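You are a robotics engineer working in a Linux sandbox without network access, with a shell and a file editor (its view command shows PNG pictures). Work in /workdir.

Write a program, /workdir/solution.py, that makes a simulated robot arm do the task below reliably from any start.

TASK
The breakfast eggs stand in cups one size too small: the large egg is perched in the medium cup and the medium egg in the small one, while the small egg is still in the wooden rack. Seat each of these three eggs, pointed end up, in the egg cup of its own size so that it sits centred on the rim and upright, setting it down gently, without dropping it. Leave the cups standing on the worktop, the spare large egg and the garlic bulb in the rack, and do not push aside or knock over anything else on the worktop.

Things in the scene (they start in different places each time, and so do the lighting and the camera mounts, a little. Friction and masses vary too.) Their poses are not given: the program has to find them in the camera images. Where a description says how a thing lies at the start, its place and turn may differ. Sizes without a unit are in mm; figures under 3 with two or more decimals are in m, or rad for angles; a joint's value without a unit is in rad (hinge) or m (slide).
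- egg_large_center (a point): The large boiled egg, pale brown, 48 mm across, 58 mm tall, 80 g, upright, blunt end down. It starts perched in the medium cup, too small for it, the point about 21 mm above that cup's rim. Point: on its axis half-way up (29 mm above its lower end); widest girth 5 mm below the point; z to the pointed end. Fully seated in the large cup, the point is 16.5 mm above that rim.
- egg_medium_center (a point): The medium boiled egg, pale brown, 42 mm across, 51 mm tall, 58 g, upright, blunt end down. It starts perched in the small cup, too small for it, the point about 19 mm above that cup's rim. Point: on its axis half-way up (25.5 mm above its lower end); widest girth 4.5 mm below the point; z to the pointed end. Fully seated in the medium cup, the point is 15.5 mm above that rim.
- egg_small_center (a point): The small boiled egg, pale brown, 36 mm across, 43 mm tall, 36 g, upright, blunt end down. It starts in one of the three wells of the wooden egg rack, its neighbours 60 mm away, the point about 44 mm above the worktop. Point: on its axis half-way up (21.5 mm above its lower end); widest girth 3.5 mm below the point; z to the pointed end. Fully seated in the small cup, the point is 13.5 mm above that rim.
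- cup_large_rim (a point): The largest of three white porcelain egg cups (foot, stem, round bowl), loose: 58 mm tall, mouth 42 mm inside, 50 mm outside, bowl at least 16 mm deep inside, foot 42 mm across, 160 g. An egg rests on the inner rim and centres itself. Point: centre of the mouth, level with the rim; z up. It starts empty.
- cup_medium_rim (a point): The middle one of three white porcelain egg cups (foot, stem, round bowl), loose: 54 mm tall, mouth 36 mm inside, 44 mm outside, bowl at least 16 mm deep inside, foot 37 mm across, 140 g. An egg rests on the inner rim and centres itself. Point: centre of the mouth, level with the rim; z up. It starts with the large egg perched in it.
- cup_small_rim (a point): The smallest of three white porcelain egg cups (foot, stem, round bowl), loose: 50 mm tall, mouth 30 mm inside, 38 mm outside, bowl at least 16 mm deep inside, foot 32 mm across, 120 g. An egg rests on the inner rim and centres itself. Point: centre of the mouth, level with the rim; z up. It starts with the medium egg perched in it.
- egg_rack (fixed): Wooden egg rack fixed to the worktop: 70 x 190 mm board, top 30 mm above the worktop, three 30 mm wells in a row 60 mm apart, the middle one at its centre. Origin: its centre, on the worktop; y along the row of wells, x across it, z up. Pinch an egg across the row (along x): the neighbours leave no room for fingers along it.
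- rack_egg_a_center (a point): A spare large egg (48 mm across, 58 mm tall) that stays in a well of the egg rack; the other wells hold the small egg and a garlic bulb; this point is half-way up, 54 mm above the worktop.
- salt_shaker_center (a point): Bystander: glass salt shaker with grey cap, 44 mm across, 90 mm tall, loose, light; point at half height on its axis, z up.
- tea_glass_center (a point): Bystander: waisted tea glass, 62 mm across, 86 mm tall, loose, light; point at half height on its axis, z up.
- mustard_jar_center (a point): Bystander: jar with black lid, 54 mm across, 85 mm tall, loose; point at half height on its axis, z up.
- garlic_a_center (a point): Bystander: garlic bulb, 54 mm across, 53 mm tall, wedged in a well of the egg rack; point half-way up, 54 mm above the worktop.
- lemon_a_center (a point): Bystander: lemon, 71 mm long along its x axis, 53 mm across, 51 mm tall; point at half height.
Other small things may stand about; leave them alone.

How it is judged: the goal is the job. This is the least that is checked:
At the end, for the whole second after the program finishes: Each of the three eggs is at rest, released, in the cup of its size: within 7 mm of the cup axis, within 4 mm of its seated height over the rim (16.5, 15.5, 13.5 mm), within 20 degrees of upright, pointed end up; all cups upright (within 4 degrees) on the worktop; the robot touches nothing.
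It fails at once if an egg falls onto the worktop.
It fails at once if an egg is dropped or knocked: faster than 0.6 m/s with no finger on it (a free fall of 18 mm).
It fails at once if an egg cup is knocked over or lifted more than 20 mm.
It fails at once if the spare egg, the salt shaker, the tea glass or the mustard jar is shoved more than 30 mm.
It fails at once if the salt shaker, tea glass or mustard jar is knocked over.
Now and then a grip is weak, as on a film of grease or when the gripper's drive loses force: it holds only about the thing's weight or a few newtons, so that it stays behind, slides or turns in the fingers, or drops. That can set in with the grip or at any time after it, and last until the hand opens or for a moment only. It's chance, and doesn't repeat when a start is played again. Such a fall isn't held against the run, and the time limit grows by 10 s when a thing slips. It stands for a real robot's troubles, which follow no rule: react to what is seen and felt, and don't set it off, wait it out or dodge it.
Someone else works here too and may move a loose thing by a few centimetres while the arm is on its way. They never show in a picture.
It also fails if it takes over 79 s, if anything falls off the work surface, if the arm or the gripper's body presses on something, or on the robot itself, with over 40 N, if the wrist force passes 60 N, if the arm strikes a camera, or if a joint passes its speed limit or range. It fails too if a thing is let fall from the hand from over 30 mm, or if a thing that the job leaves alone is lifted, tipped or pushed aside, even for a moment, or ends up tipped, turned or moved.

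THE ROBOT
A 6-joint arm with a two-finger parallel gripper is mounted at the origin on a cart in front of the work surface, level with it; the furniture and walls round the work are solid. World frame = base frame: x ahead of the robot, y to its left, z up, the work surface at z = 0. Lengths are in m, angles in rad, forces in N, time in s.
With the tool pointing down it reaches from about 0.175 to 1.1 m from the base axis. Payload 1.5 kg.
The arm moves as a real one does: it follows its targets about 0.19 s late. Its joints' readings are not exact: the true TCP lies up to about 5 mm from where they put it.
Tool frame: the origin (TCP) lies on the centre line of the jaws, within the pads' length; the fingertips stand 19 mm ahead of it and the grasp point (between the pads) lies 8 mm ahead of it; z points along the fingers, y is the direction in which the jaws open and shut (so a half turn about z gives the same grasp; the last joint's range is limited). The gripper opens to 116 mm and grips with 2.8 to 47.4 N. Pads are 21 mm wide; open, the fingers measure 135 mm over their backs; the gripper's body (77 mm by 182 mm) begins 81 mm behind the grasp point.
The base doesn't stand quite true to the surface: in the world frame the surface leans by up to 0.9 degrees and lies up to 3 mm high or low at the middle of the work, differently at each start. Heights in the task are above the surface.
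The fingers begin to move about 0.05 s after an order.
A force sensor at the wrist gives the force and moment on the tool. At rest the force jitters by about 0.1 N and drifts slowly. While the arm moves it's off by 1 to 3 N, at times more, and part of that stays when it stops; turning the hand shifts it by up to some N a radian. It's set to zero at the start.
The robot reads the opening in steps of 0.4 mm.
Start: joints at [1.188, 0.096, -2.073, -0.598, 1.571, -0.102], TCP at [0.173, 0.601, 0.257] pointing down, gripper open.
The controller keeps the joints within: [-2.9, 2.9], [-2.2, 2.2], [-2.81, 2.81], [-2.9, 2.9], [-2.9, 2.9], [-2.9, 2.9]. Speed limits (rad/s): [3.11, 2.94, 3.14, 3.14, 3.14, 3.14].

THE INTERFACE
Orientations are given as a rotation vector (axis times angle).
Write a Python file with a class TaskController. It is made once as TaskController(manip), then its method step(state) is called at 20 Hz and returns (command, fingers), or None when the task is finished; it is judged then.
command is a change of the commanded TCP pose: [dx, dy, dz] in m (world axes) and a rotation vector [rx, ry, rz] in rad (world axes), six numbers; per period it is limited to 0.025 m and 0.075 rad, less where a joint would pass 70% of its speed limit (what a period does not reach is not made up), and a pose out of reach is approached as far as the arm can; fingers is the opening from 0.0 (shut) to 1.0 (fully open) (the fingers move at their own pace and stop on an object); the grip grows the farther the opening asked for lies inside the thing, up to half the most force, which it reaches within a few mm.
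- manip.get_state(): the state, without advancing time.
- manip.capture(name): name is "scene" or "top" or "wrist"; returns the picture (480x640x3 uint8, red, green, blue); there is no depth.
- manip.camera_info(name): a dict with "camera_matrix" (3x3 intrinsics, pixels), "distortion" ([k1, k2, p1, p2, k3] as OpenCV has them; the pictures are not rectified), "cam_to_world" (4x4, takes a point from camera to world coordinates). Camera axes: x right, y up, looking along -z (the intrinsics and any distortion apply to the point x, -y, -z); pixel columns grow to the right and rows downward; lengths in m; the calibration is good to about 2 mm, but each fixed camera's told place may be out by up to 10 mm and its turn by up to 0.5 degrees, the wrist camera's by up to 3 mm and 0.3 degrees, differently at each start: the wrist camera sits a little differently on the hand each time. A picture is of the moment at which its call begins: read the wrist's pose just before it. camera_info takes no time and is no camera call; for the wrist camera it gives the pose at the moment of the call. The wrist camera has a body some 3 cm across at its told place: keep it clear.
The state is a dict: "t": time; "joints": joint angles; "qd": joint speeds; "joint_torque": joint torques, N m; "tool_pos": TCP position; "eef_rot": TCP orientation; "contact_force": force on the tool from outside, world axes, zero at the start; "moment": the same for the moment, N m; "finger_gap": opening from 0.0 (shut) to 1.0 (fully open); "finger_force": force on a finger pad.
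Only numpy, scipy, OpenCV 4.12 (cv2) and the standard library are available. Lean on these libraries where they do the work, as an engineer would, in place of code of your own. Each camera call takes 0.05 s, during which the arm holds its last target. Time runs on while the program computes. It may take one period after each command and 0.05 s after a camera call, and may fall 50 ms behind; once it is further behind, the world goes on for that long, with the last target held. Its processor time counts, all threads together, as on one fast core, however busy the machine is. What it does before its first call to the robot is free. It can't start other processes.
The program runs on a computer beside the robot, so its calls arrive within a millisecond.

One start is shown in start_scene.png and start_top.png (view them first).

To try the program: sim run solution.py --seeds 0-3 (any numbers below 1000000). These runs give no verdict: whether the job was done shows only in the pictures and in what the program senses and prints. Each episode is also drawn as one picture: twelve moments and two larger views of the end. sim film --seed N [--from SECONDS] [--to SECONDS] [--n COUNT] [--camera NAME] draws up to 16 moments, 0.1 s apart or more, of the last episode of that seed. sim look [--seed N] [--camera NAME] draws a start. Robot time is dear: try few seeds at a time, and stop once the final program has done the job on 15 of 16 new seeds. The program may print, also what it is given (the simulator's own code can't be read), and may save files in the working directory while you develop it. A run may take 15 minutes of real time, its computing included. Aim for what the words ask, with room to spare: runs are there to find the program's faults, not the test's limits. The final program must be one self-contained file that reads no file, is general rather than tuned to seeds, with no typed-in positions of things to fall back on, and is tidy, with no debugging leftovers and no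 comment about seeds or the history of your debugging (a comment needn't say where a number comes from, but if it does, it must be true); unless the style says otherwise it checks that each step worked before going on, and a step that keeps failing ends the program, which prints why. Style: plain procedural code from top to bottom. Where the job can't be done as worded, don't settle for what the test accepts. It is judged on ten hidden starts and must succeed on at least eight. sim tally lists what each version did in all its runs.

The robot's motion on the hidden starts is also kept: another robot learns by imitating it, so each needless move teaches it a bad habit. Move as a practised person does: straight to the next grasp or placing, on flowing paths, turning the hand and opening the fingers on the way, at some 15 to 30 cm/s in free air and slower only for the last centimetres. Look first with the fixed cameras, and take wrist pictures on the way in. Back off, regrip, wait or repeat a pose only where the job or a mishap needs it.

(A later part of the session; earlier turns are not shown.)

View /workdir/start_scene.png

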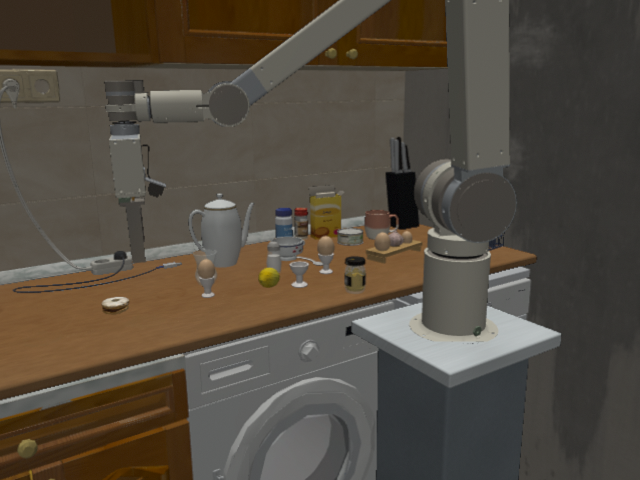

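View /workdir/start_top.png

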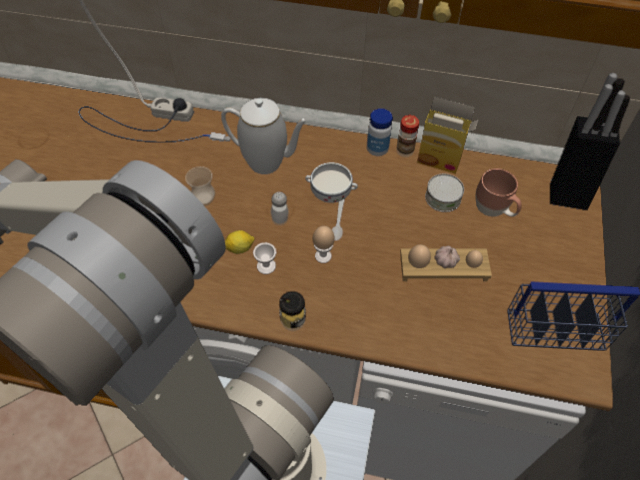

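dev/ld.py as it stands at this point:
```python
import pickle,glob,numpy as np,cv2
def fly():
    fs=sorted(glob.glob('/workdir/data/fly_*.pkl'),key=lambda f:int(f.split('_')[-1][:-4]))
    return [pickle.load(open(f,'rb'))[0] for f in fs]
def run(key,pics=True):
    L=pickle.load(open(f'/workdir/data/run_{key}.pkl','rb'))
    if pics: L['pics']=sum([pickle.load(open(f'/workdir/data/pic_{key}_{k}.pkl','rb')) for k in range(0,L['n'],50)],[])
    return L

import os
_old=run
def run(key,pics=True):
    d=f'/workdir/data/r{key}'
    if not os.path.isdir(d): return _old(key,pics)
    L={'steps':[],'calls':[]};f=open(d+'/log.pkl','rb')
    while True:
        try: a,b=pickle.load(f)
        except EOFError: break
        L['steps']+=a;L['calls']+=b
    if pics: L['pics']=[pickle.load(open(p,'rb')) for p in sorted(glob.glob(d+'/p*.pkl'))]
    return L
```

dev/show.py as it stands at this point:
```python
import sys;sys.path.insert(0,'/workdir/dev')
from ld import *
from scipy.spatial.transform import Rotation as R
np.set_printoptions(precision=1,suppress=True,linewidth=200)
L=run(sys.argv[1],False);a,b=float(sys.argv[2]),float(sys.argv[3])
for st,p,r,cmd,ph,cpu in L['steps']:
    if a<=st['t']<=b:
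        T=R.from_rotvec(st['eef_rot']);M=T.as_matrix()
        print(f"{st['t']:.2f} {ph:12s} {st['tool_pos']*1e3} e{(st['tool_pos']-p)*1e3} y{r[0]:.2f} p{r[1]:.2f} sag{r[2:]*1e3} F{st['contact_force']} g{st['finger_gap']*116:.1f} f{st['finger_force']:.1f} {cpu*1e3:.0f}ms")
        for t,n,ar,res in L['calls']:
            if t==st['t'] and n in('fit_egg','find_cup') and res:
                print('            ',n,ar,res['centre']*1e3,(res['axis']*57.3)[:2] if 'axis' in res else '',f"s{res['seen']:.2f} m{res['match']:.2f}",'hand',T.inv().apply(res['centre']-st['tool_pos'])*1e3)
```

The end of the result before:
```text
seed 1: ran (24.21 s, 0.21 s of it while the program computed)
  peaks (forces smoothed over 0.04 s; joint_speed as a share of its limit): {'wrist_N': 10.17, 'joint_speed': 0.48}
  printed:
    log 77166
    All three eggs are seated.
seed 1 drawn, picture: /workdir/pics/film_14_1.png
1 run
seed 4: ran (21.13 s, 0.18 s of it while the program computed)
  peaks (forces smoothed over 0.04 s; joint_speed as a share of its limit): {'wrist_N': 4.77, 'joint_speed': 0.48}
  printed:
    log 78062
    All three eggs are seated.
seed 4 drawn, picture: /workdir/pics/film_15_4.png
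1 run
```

```bash
cd /workdir; cat > dev/plot.py <<'E'
import sys;sys.path.insert(0,'/workdir/dev')
from ld import *
from scipy.spatial.transform import Rotation as R
rows=[]
for key in sys.argv[1:]:
    S=run(key,False)['steps'];t=np.array([s[0]['t'] for s in S]);P=np.array([s[0]['tool_pos'] for s in S])
    v=np.linalg.norm(np.diff(P,axis=0),axis=1)/np.diff(t);W=1800;H=330;o=np.full((H,W,3),255,np.uint8);T=max(26,t[-1])
    def pl(t,y,lo,hi,c): cv2.polylines(o,[np.c_[t/T*W,H-5-(np.array(y)-lo)/(hi-lo)*(H-25)].astype(np.int32)],False,c,1,cv2.LINE_AA)
    for k in range(int(T)+1): cv2.line(o,(int(k/T*W),0),(int(k/T*W),H),(230,230,230));cv2.putText(o,str(k),(int(k/T*W),H-2),0,.35,(0,0,0))
    pl(t,P[:,2],0,.3,(255,0,0));pl(t[1:],v,0,.3,(0,0,0));pl(t,[s[2][0] for s in S],-1.5,2.5,(0,160,0));pl(t,[s[2][1] for s in S],-1.5,2.5,(160,160,0));pl(t,[s[0]['contact_force'][2] for s in S],-5,25,(0,0,255));pl(t,[s[0]['finger_gap'] for s in S],0,1,(200,0,200));pl(t,[s[0]['finger_force'] for s in S],0,100,(0,160,255))
    last=''
    for s in S:
        if s[4]!=last: cv2.putText(o,s[4][:5],(int(s[0]['t']/T*W),12+10*(len(s[4])%3)),0,.35,(0,0,0));last=s[4]
    cv2.putText(o,key,(5,60),0,.6,(0,0,0));cv2.line(o,(0,H-1),(W,H-1),(0,0,0));rows.append(o)
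cv2.imwrite('/workdir/m.png',np.vstack(rows))
E
python3 dev/plot.py 77166 78062; python3 dev/show.py 77166 3 8 | cut -c1-170
```

View /workdir/m.png

```text
3.01 approach     [486.5 122.7 255.2] e[-30.8  38.1  36.8] y1.44 p0.00 sag[-0.1  0.3  0.5] F[-1.2  0.3  0.3] g65.9 f0.0 52ms
             fit_egg [0.7, 0.024] [519.9  80.8  71.7] [-1.4  2.4] s0.91 m0.98 hand [-31.4  43.5 183.5]
             find_cup [0.07] [500.3 165.7  59.6]  s1.00 m1.00 hand [ 45.1   2.  195.6]
             find_cup [0.006] [500.3 165.5  58.4]  s1.00 m1.00 hand [ 45.    1.9 196.8]
3.11 approach     [499.7 105.4 247.8] e[-19.   22.9  42.8] y1.46 p0.00 sag[-0.1  0.3  0.5] F[ 1.2 -1.4  0.3] g65.9 f0.0 4ms
3.16 approach     [504.1  98.4 241.4] e[-15.2  16.9  49.9] y1.46 p0.00 sag[-0.1  0.3  0.5] F[ 0.7 -0.9 -0.2] g65.9 f0.0 1ms
3.21 approach     [508.9  92.9 235. ] e[-10.7  11.9  57.1] y1.44 p0.00 sag[-0.1  0.3  0.5] F[ 1.  -0.6 -2. ] g65.9 f0.0 41ms
             fit_egg [0.7, 0.024] [519.8  80.8  70.7] [-0.4  0.3] s1.00 m0.98 hand [-10.1  12.4 164.3]
3.31 approach     [518.   85.6 219.6] e[-1.7  4.9 55.1] y1.40 p0.00 sag[-0.1  0.3  0.5] F[0.6 0.6 0. ] g65.9 f0.0 4ms
3.36 approach     [519.3  83.5 210. ] e[-0.5  2.9 59.1] y1.36 p0.00 sag[-0.1  0.3  0.5] F[-1.1 -0.3 -0.4] g65.9 f0.0 2ms
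3.41 approach     [520.1  82.1 200.5] e[ 0.3  1.6 63.1] y1.32 p0.00 sag[-0.1  0.3  0.5] F[ 1.  -0.4  0.5] g65.9 f0.0 45ms
             fit_egg [0.7, 0.024] [519.7  80.9  70.7] [-0.2  1.2] s1.00 m0.98 hand [ -1.5  -1.4 129.8]
             find_cup [0.07] [500.2 165.7  58.3]  s1.00 m1.00 hand [ 79.7 -32.6 142.1]
             find_cup [0.006] [500.2 165.7  58. ]  s1.00 m1.00 hand [ 79.7 -32.7 142.3]
3.51 approach     [521.4  80.8 179.5] e[ 1.6  0.2 53.6] y1.31 p0.00 sag[-0.1  0.3  0.5] F[-0.9 -0.   0.3] g65.9 f0.0 4ms
3.56 approach     [520.8  80.4 169.1] e[ 1.  -0.2 52.6] y1.30 p0.00 sag[-0.1  0.3  0.5] F[-0.8 -0.2 -1.1] g65.9 f0.0 2ms
3.61 approach     [521.   80.2 159.6] e[ 1.3 -0.5 50.8] y1.29 p0.00 sag[-0.1  0.3  0.5] F[ 0.2  0.1 -1.4] g65.9 f0.0 34ms
             fit_egg [0.7, 0.024] [519.4  81.2  70.6] [0.1 0.6] s1.00 m0.95 hand [ 0.5 -2.3 89. ]
3.71 approach     [521.4  80.1 140.5] e[ 2.  -0.8 37.9] y1.29 p0.00 sag[0.3 0.1 0.5] F[ 0.2 -0.  -0.6] g65.9 f0.0 2ms
3.76 approach     [520.8  80.1 131.9] e[ 1.6 -1.  34.3] y1.29 p0.00 sag[ 0.4 -0.   0.5] F[ 0.8  0.2 -1. ] g65.9 f0.0 2ms
3.81 approach     [520.6  80.  124.8] e[ 1.7 -1.2 31.4] y1.29 p0.00 sag[ 0.5 -0.1  0.5] F[ 0.3 -0.2 -0.2] g65.9 f0.0 26ms
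             fit_egg [0.7, 0.024] [519.1  81.3  70.4] [0.6 1. ] s1.00 m0.98 hand [ 0.8 -1.9 54.5]
3.91 approach     [520.6  80.1 113. ] e[ 1.9 -1.4 22.9] y1.29 p0.00 sag[ 0.6 -0.2  0.5] F[-1.   0.1 -0.6] g65.9 f0.0 2ms
3.96 approach     [520.4  80.  108.1] e[ 1.8 -1.5 20.8] y1.29 p0.00 sag[ 0.7 -0.4  0.5] F[-0.6  0.2 -1.4] g65.9 f0.0 1ms
4.01 approach     [520.3  80.1 104. ] e[ 1.9 -1.8 18.8] y1.29 p0.00 sag[ 0.7 -0.5  0.5] F[-0.4  0.6 -0.8] g65.9 f0.0 28ms
             fit_egg [0.7, 0.024] [519.1  81.6  70.5] [0.7 0.8] s1.00 m0.98 hand [ 1.1 -1.7 33.5]
4.11 approach     [520.1  80.   96.5] e[ 1.7 -2.  12.7] y1.29 p0.00 sag[ 0.8 -0.6  0.5] F[ 0.4  0.2 -0.2] g65.9 f0.0 3ms
4.16 approach     [519.7  80.   93.3] e[ 1.3 -2.2 10. ] y1.29 p0.00 sag[ 0.8 -0.8  0.6] F[0.3 0.1 0.2] g65.9 f0.0 1ms
4.21 approach     [519.4  80.   90.7] e[ 1.1 -2.3  7.7] y1.29 p0.00 sag[ 0.8 -0.9  0.7] F[ 0.3 -0.3 -0.1] g65.9 f0.0 2ms
4.26 approach     [519.3  80.   88.7] e[ 1.  -2.5  5.8] y1.29 p0.00 sag[ 0.8 -1.1  0.8] F[ 0.1 -0.5 -0. ] g65.9 f0.0 2ms
4.31 approach     [519.1  80.   87. ] e[ 0.9 -2.6  4.3] y1.29 p0.00 sag[ 0.8 -1.2  0.9] F[ 0.5 -0.1 -0.1] g65.9 f0.0 2ms
4.36 grip         [519.   80.2  85.8] e[ 0.7 -2.5  3.1] y1.29 p0.00 sag[ 0.8 -1.3  1. ] F[ 0.4 -0.1  0.4] g65.9 f0.0 2ms
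4.41 grip         [518.9  80.6  85. ] e[ 0.6 -2.2  2.4] y1.29 p0.00 sag[ 0.7 -1.4  1. ] F[-0.2  0.   0.4] g65.9 f0.0 1ms
4.46 grip         [518.9  81.1  84.6] e[ 0.5 -1.7  2.1] y1.29 p0.00 sag[ 0.7 -1.3  1.1] F[-0.  -0.1  0.1] g63.2 f0.0 1ms
4.51 grip         [518.8  81.7  84.3] e[ 0.4 -1.2  1.8] y1.29 p0.00 sag[ 0.7 -1.2  1.1] F[0.1 0.1 0.1] g57.9 f0.0 1ms
4.56 grip         [518.8  82.1  84.1] e[ 0.4 -0.6  1.7] y1.29 p0.00 sag[ 0.6 -1.1  1.2] F[0.2 0.  0.2] g51.8 f0.0 1ms
4.61 carry        [518.8  82.5  84. ] e[ 0.4 -0.2 -0.8] y1.29 p0.00 sag[ 0.6 -0.9  1.2] F[ 0.7 -0.6  0.7] g47.2 f23.8 5ms
4.66 carry        [518.9  82.7  84. ] e[ 0.4  0.  -8.7] y1.29 p0.00 sag[ 0.6 -0.7  1.2] F[ 0.3 -1.1  1.6] g47.2 f23.7 54ms
             fit_egg [0.75, 0.02, 0.15, 0.024] [519.   82.5  71.7] [1.4 3.1] s0.75 m0.85 hand [-0.1  0.2 12.3]
             find_cup [0.07] [499.8 166.4  58.2]  s1.00 m0.78 hand [ 75.1 -41.6  25.7]
             find_cup [0.006] [499.6 166.4  57.8]  s1.00 m0.80 hand [ 75.  -41.8  26.1]
4.76 carry        [518.9  82.9  83.9] e[  0.4   0.3 -21.2] y1.29 p0.00 sag[ 0.6 -0.6  1.2] F[ 0.4 -1.2  2.1] g47.2 f23.7 2ms
4.81 carry        [518.8  83.   84. ] e[  0.4   0.3 -34.1] y1.29 p0.00 sag[ 0.5 -0.4  1.1] F[ 0.4 -0.7  0.2] g47.2 f23.7 1ms
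4.86 carry        [517.8  83.   85. ] e[ -0.4  -1.  -46.6] y1.29 p0.00 sag[ 0.3 -0.3  1.1] F[ 0.8  0.3 -1.4] g47.2 f23.7 42ms
             fit_egg [0.75, 0.02, 0.15, 0.024] [518.   83.   73.3] [2.6 3.8] s0.73 m0.79 hand [ 0.1  0.2 11.7]
             find_cup [0.07] [499.6 166.5  57.8]  s1.00 m0.86 hand [ 75.3 -40.5  27.2]
             find_cup [0.006] [499.4 166.5  57.4]  s1.00 m0.79 hand [ 75.3 -40.7  27.6]
4.96 carry        [514.9  82.9  95.2] e[ -2.   -6.8 -49.3] y1.29 p0.00 sag[-0.5 -0.2  1.1] F[-1.2 -0.9 -1.3] g47.2 f23.7 4ms
5.01 carry        [514.5  82.9 103. ] e[ -0.3 -15.9 -51.9] y1.29 p0.00 sag[-1.2 -0.1  1.1] F[-0.2 -0.4 -0.2] g47.2 f23.7 2ms
5.06 carry        [513.2  83.4 110.6] e[  0.9 -27.8 -51.7] y1.29 p0.00 sag[-1.2 -0.1  1.1] F[-1.1 -0.4 -1.2] g47.2 f23.7 40ms
             fit_egg [0.75, 0.02, 0.15, 0.024] [513.1  83.1  97.7] [1.7 1.8] s0.73 m0.89 hand [-0.3  0.1 12.9]
             find_cup [0.07] [499.8 166.3  58.1]  s1.00 m0.88 hand [ 76.  -35.3  52.6]
             find_cup [0.006] [500.  166.3  58.6]  s1.00 m0.86 hand [ 76.1 -35.1  52.2]
5.16 carry        [511.3  88.9 129.1] e[  1.9 -36.3 -36.2] y1.29 p0.00 sag[-1.2 -0.1  1.1] F[-0.4 -1.4 -0.4] g47.2 f23.7 4ms
5.21 carry        [511.5  93.2 138.4] e[  4.5 -44.4 -26.9] y1.29 p0.00 sag[-1.2 -0.1  1.1] F[ 0.5 -0.4 -0.5] g47.2 f23.7 1ms
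5.26 carry        [510.9  99.2 146. ] e[  6.  -49.2 -19.4] y1.29 p0.00 sag[-1.2 -0.1  1.1] F[ 0.2  0.  -2. ] g47.2 f23.7 42ms
             fit_egg [0.75, 0.02, 0.15, 0.024] [510.7  98.7 132.1] [0.8 0. ] s0.75 m1.00 hand [-0.6 -0.  13.8]
             find_cup [0.07] [500.1 166.2  58.8]  s1.00 m0.96 hand [ 61.5 -28.6  87.2]
             find_cup [0.006] [500.2 166.2  59.2]  s1.00 m0.95 hand [ 61.5 -28.5  86.8]
5.36 carry        [507.9 117.  156. ] e[  4.8 -41.3  -4.9] y1.29 p0.00 sag[-1.2 -0.1  1.1] F[ 0.  -0.8 -0. ] g47.2 f23.7 5ms
5.41 carry        [506.1 125.6 158.5] e[  4.4 -40.    5.4] y1.29 p0.00 sag[-1.2 -0.1  1.1] F[-0.6 -0.4 -1.4] g47.2 f23.7 1ms
5.46 carry        [504.3 133.8 159.5] e[  3.4 -35.8  17.5] y1.29 p0.00 sag[-1.2 -0.1  1.1] F[ 0.1 -0.3 -0.3] g47.2 f23.7 42ms
             fit_egg [0.75, 0.02, 0.15, 0.024] [504.1 133.3 145.8] [0.4 0.1] s0.75 m1.00 hand [-0.5 -0.  13.8]
             find_cup [0.07] [500.1 166.5  59.2]  s1.00 m0.94 hand [ 30.4 -12.7 100.3]
             find_cup [0.006] [500.  166.5  59.2]  s1.00 m0.94 hand [ 30.4 -12.8 100.4]
5.56 carry        [500.1 150.  157.9] e[ -1.  -19.2  27.3] y1.29 p0.00 sag[-1.5 -0.1  1.1] F[ 1.2  0.4 -0. ] g47.2 f23.7 4ms
5.61 carry        [499.1 156.4 155.4] e[ -2.5 -11.7  33.8] y1.29 p0.00 sag[-1.9 -0.1  1.1] F[-0.5  1.  -0.5] g47.2 f23.7 1ms
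5.66 carry        [499.6 161.6 151.7] e[-2.3 -6.2 37.8] y1.29 p0.00 sag[-2.  -0.1  1.1] F[ 0.2  0.4 -0.1] g47.2 f23.7 41ms
             fit_egg [0.75, 0.02, 0.15, 0.024] [499.4 161.  138. ] [0.5 0.2] s0.75 m1.00 hand [-0.5  0.  13.8]
             find_cup [0.07] [499.9 166.8  58.9]  s0.69 m0.86 hand [ 5.2 -0.9 92.8]
5.76 carry        [501.7 167.2 139.1] e[-0.  -0.4 31.4] y1.29 p0.00 sag[-1.6 -0.2  1.1] F[-0.4  1.  -1.2] g47.2 f23.7 1ms
5.81 carry        [502.5 168.2 132.5] e[ 1.1  0.7 29.6] y1.29 p0.00 sag[-1.  -0.1  1.1] F[-0.5  0.1 -1.4] g47.2 f23.7 1ms
5.86 carry        [503.5 168.6 126.7] e[ 2.6  1.1 28.1] y1.29 p0.00 sag[-0.5 -0.1  1.1] F[ 0.3  0.  -0.5] g47.2 f23.7 35ms
             fit_egg [0.75, 0.02, 0.15, 0.024] [503.4 168.2 113.3] [0.7 0.5] s0.75 m0.92 hand [-0.4  0.  13.4]
             find_cup [0.07] [499.8 166.9  58.7]  s0.49 m0.87 hand [-2.7 -3.1 68. ]
5.96 carry        [504.  168.7 115.4] e[ 3.6  1.4 20.2] y1.29 p0.00 sag[0.1 0.1 1.1] F[-0.5 -0.  -1.6] g47.2 f23.7 1ms
6.01 carry        [503.3 168.6 110.5] e[ 3.4  1.4 18. ] y1.29 p0.00 sag[0.4 0.2 1.1] F[-0.2  0.  -0.7] g47.2 f23.7 1ms
6.06 carry        [502.7 168.4 106.4] e[ 3.4  1.8 17. ] y1.29 p0.00 sag[0.6 0.4 1.1] F[ 0.3 -0.5 -0.1] g47.2 f23.7 37ms
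             find_cup [0.07] [499.1 166.1  54.7]  s0.40 m0.87 hand [-3.3 -2.8 51.7]
6.16 carry        [501.5 168.2  99.6] e[ 2.6  1.9 12.6] y1.29 p0.00 sag[0.6 0.5 1.1] F[ 0.6  0.3 -1.2] g47.2 f23.7 1ms
6.21 carry        [500.9 168.1  96.9] e[ 2.1  1.9 11.8] y1.29 p0.00 sag[0.5 0.5 1.1] F[-0.2  0.3 -0.5] g47.2 f23.7 2ms
6.26 carry        [500.4 168.   94.6] e[ 1.7  1.9 10.8] y1.29 p0.00 sag[0.5 0.6 1. ] F[ 0.1  0.4 -0.3] g47.2 f23.7 2ms
6.31 carry        [500.1 167.9  92.5] e[1.3 1.9 9.7] y1.29 p0.00 sag[0.5 0.6 1.1] F[ 0.2  0.  -0.8] g47.2 f23.7 2ms
6.36 carry        [499.7 167.8  90.3] e[0.9 1.9 8.4] y1.29 p0.00 sag[0.5 0.7 1.1] F[-0.1  0.3 -0.9] g47.2 f23.7 2ms
6.41 set_down     [499.2 167.7  88.2] e[0.5 1.8 6.8] y1.29 p0.00 sag[0.4 0.8 1. ] F[ 0.1  0.4 -0.3] g47.2 f23.7 1ms
6.46 set_down     [498.9 167.6  86.4] e[0.1 1.8 5.4] y1.29 p0.00 sag[0.3 0.9 1. ] F[-0.1  0.1 -1. ] g47.2 f23.7 1ms
6.51 set_down     [498.7 167.6  85. ] e[-0.   1.7  4.4] y1.29 p0.00 sag[0.2 1.1 1. ] F[ 0.9 -0.2 -0.2] g47.2 f23.7 1ms
6.56 set_down     [498.9 167.7  84.1] e[0.1 1.8 4. ] y1.29 p0.00 sag[0.2 1.2 1. ] F[0.7 0.1 0.4] g47.2 f23.7 1ms
6.61 set_down     [499.2 167.7  83.7] e[0.5 1.8 4. ] y1.29 p0.00 sag[0.3 1.3 1.1] F[ 1.2 -0.3  3. ] g47.2 f23.7 1ms
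6.66 let_go       [499.6 167.7  83.4] e[0.9 1.8 1.2] y1.29 p0.00 sag[0.4 1.4 1.2] F[ 0.  -1.9  6.4] g47.2 f23.7 0ms
6.71 let_go       [499.8 167.8  83.1] e[1.  1.9 0.9] y1.29 p0.00 sag[0.4 1.4 1.2] F[-2.5 -2.3 11.6] g47.2 f23.7 1ms
6.76 let_go       [499.5 167.8  82.6] e[0.8 1.9 0.4] y1.29 p0.00 sag[0.5 1.5 1.3] F[0.1 0.1 0.1] g49.9 f0.0 1ms
6.81 inspect      [499.3 167.7  82.4] e[ 0.5  1.9 -4. ] y1.29 p0.00 sag[0.5 1.6 1.5] F[0.2 0.2 0.1] g55.2 f0.0 1ms
6.86 inspect      [499.2 167.7  82.3] e[ 0.4  1.8 -9.8] y1.29 p0.00 sag[0.5 1.6 1.5] F[0.1 0.4 0.1] g60.9 f0.0 1ms
6.91 inspect      [499.1 167.7  82.3] e[  0.4   1.8 -18.1] y1.29 p0.00 sag[0.4 1.7 1.5] F[0.2 0.1 0.3] g64.4 f0.0 2ms
6.96 inspect      [498.3 167.5  82.2] e[ -0.4   1.6 -28.2] y1.29 p0.00 sag[0.3 1.7 1.4] F[-0.5  0.6 -0.3] g65.5 f0.0 1ms
7.01 inspect      [497.1 167.   83.6] e[ -1.6   1.1 -36.9] y1.29 p0.00 sag[-0.1  1.5  1.4] F[-0.3 -0.  -1.1] g65.9 f0.0 2ms
7.06 approach     [496.3 166.5  87.5] e[ -2.6  -1.4 -46.5] y1.28 p0.00 sag[-0.6  1.4  1.4] F[ 0.1 -0.1 -1.4] g65.9 f0.0 26ms
             fit_egg [0.7, 0.024] [499.6 167.1  70.4] [0.  0.9] s1.00 m0.98 hand [ 1.5  3.2 17.1]
7.16 approach     [495.2 166.  101. ] e[ -4.1  -8.5 -45.7] y1.25 p0.00 sag[-1.2  1.1  1.4] F[-0.6  1.5  0. ] g65.9 f0.0 4ms
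7.21 approach     [494.6 165.9 108. ] e[ -5.1 -18.5 -48.7] y1.21 p0.00 sag[-1.8  0.9  1.4] F[-0.4  0.  -0.8] g65.9 f0.0 2ms
7.26 approach     [493.6 165.7 114.7] e[ -6.9 -31.7 -48.7] y1.15 p0.00 sag[-2.4  0.6  1.4] F[-0.5 -0.7 -1. ] g63.2 f0.0 26ms
7.36 approach     [494.1 169.6 132.2] e[ -7.3 -42.7 -33.9] y1.08 p0.00 sag[-2.4  0.6  1.4] F[-2.  -0.4  0.7] g60.6 f0.0 5ms
7.41 approach     [495.7 174.1 141.2] e[ -6.6 -53.8 -24.9] y1.02 p0.00 sag[-2.4  0.6  1.4] F[-0.4 -1.9  0.8] g60.2 f0.0 2ms
7.46 approach     [497.  180.4 148.5] e[ -6.3 -63.6 -17.6] y0.96 p0.00 sag[-2.4  0.6  1.4] F[ 0.7 -1.3  2.1] g60.2 f0.0 26ms
7.56 approach     [498.9 199.7 158.2] e[ -5.4 -60.5  -7.9] y0.89 p0.00 sag[-2.4  0.6  1.4] F[-1.2 -0.5 -1.1] g60.2 f0.0 4ms
7.61 approach     [500.  209.8 161.9] e[ -5.2 -66.   -4.2] y0.83 p0.00 sag[-2.4  0.6  1.4] F[-0.7 -0.7 -0.6] g60.2 f0.0 1ms
7.66 approach     [500.8 220.4 164.3] e[ -5.3 -71.7  -1.7] y0.76 p0.00 sag[-2.4  0.6  1.4] F[-1.5 -2.2  1.2] g60.2 f0.0 26ms
7.76 approach     [502.3 244.7 165.8] e[ -4.8 -63.5  -0.3] y0.69 p0.00 sag[-2.4  0.6  1.4] F[-0.4 -1.9  2.1] g60.2 f0.0 4ms
7.81 approach     [503.  255.9 165.8] e[ -5.  -67.8  -0.2] y0.63 p0.00 sag[-2.4  0.6  1.4] F[-1.4  0.4  1.7] g60.2 f0.0 1ms
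7.86 approach     [503.6 267.  165.7] e[ -5.3 -72.9  -0.3] y0.56 p0.00 sag[-2.4  0.6  1.4] F[-1.7 -0.1 -0.5] g60.2 f0.0 30ms
             fit_egg [0.7, 0.021] [510.  413.8  64.9] [ 0.9 -0.2] s1.00 m0.97 hand [113.2 -93.7 100.7]
7.96 approach     [505.1 291.8 165.6] e[ -4.6 -64.3  -0.5] y0.49 p0.00 sag[-2.4  0.6  1.4] F[0.1 1.7 0.8] g60.2 f0.0 5ms
```

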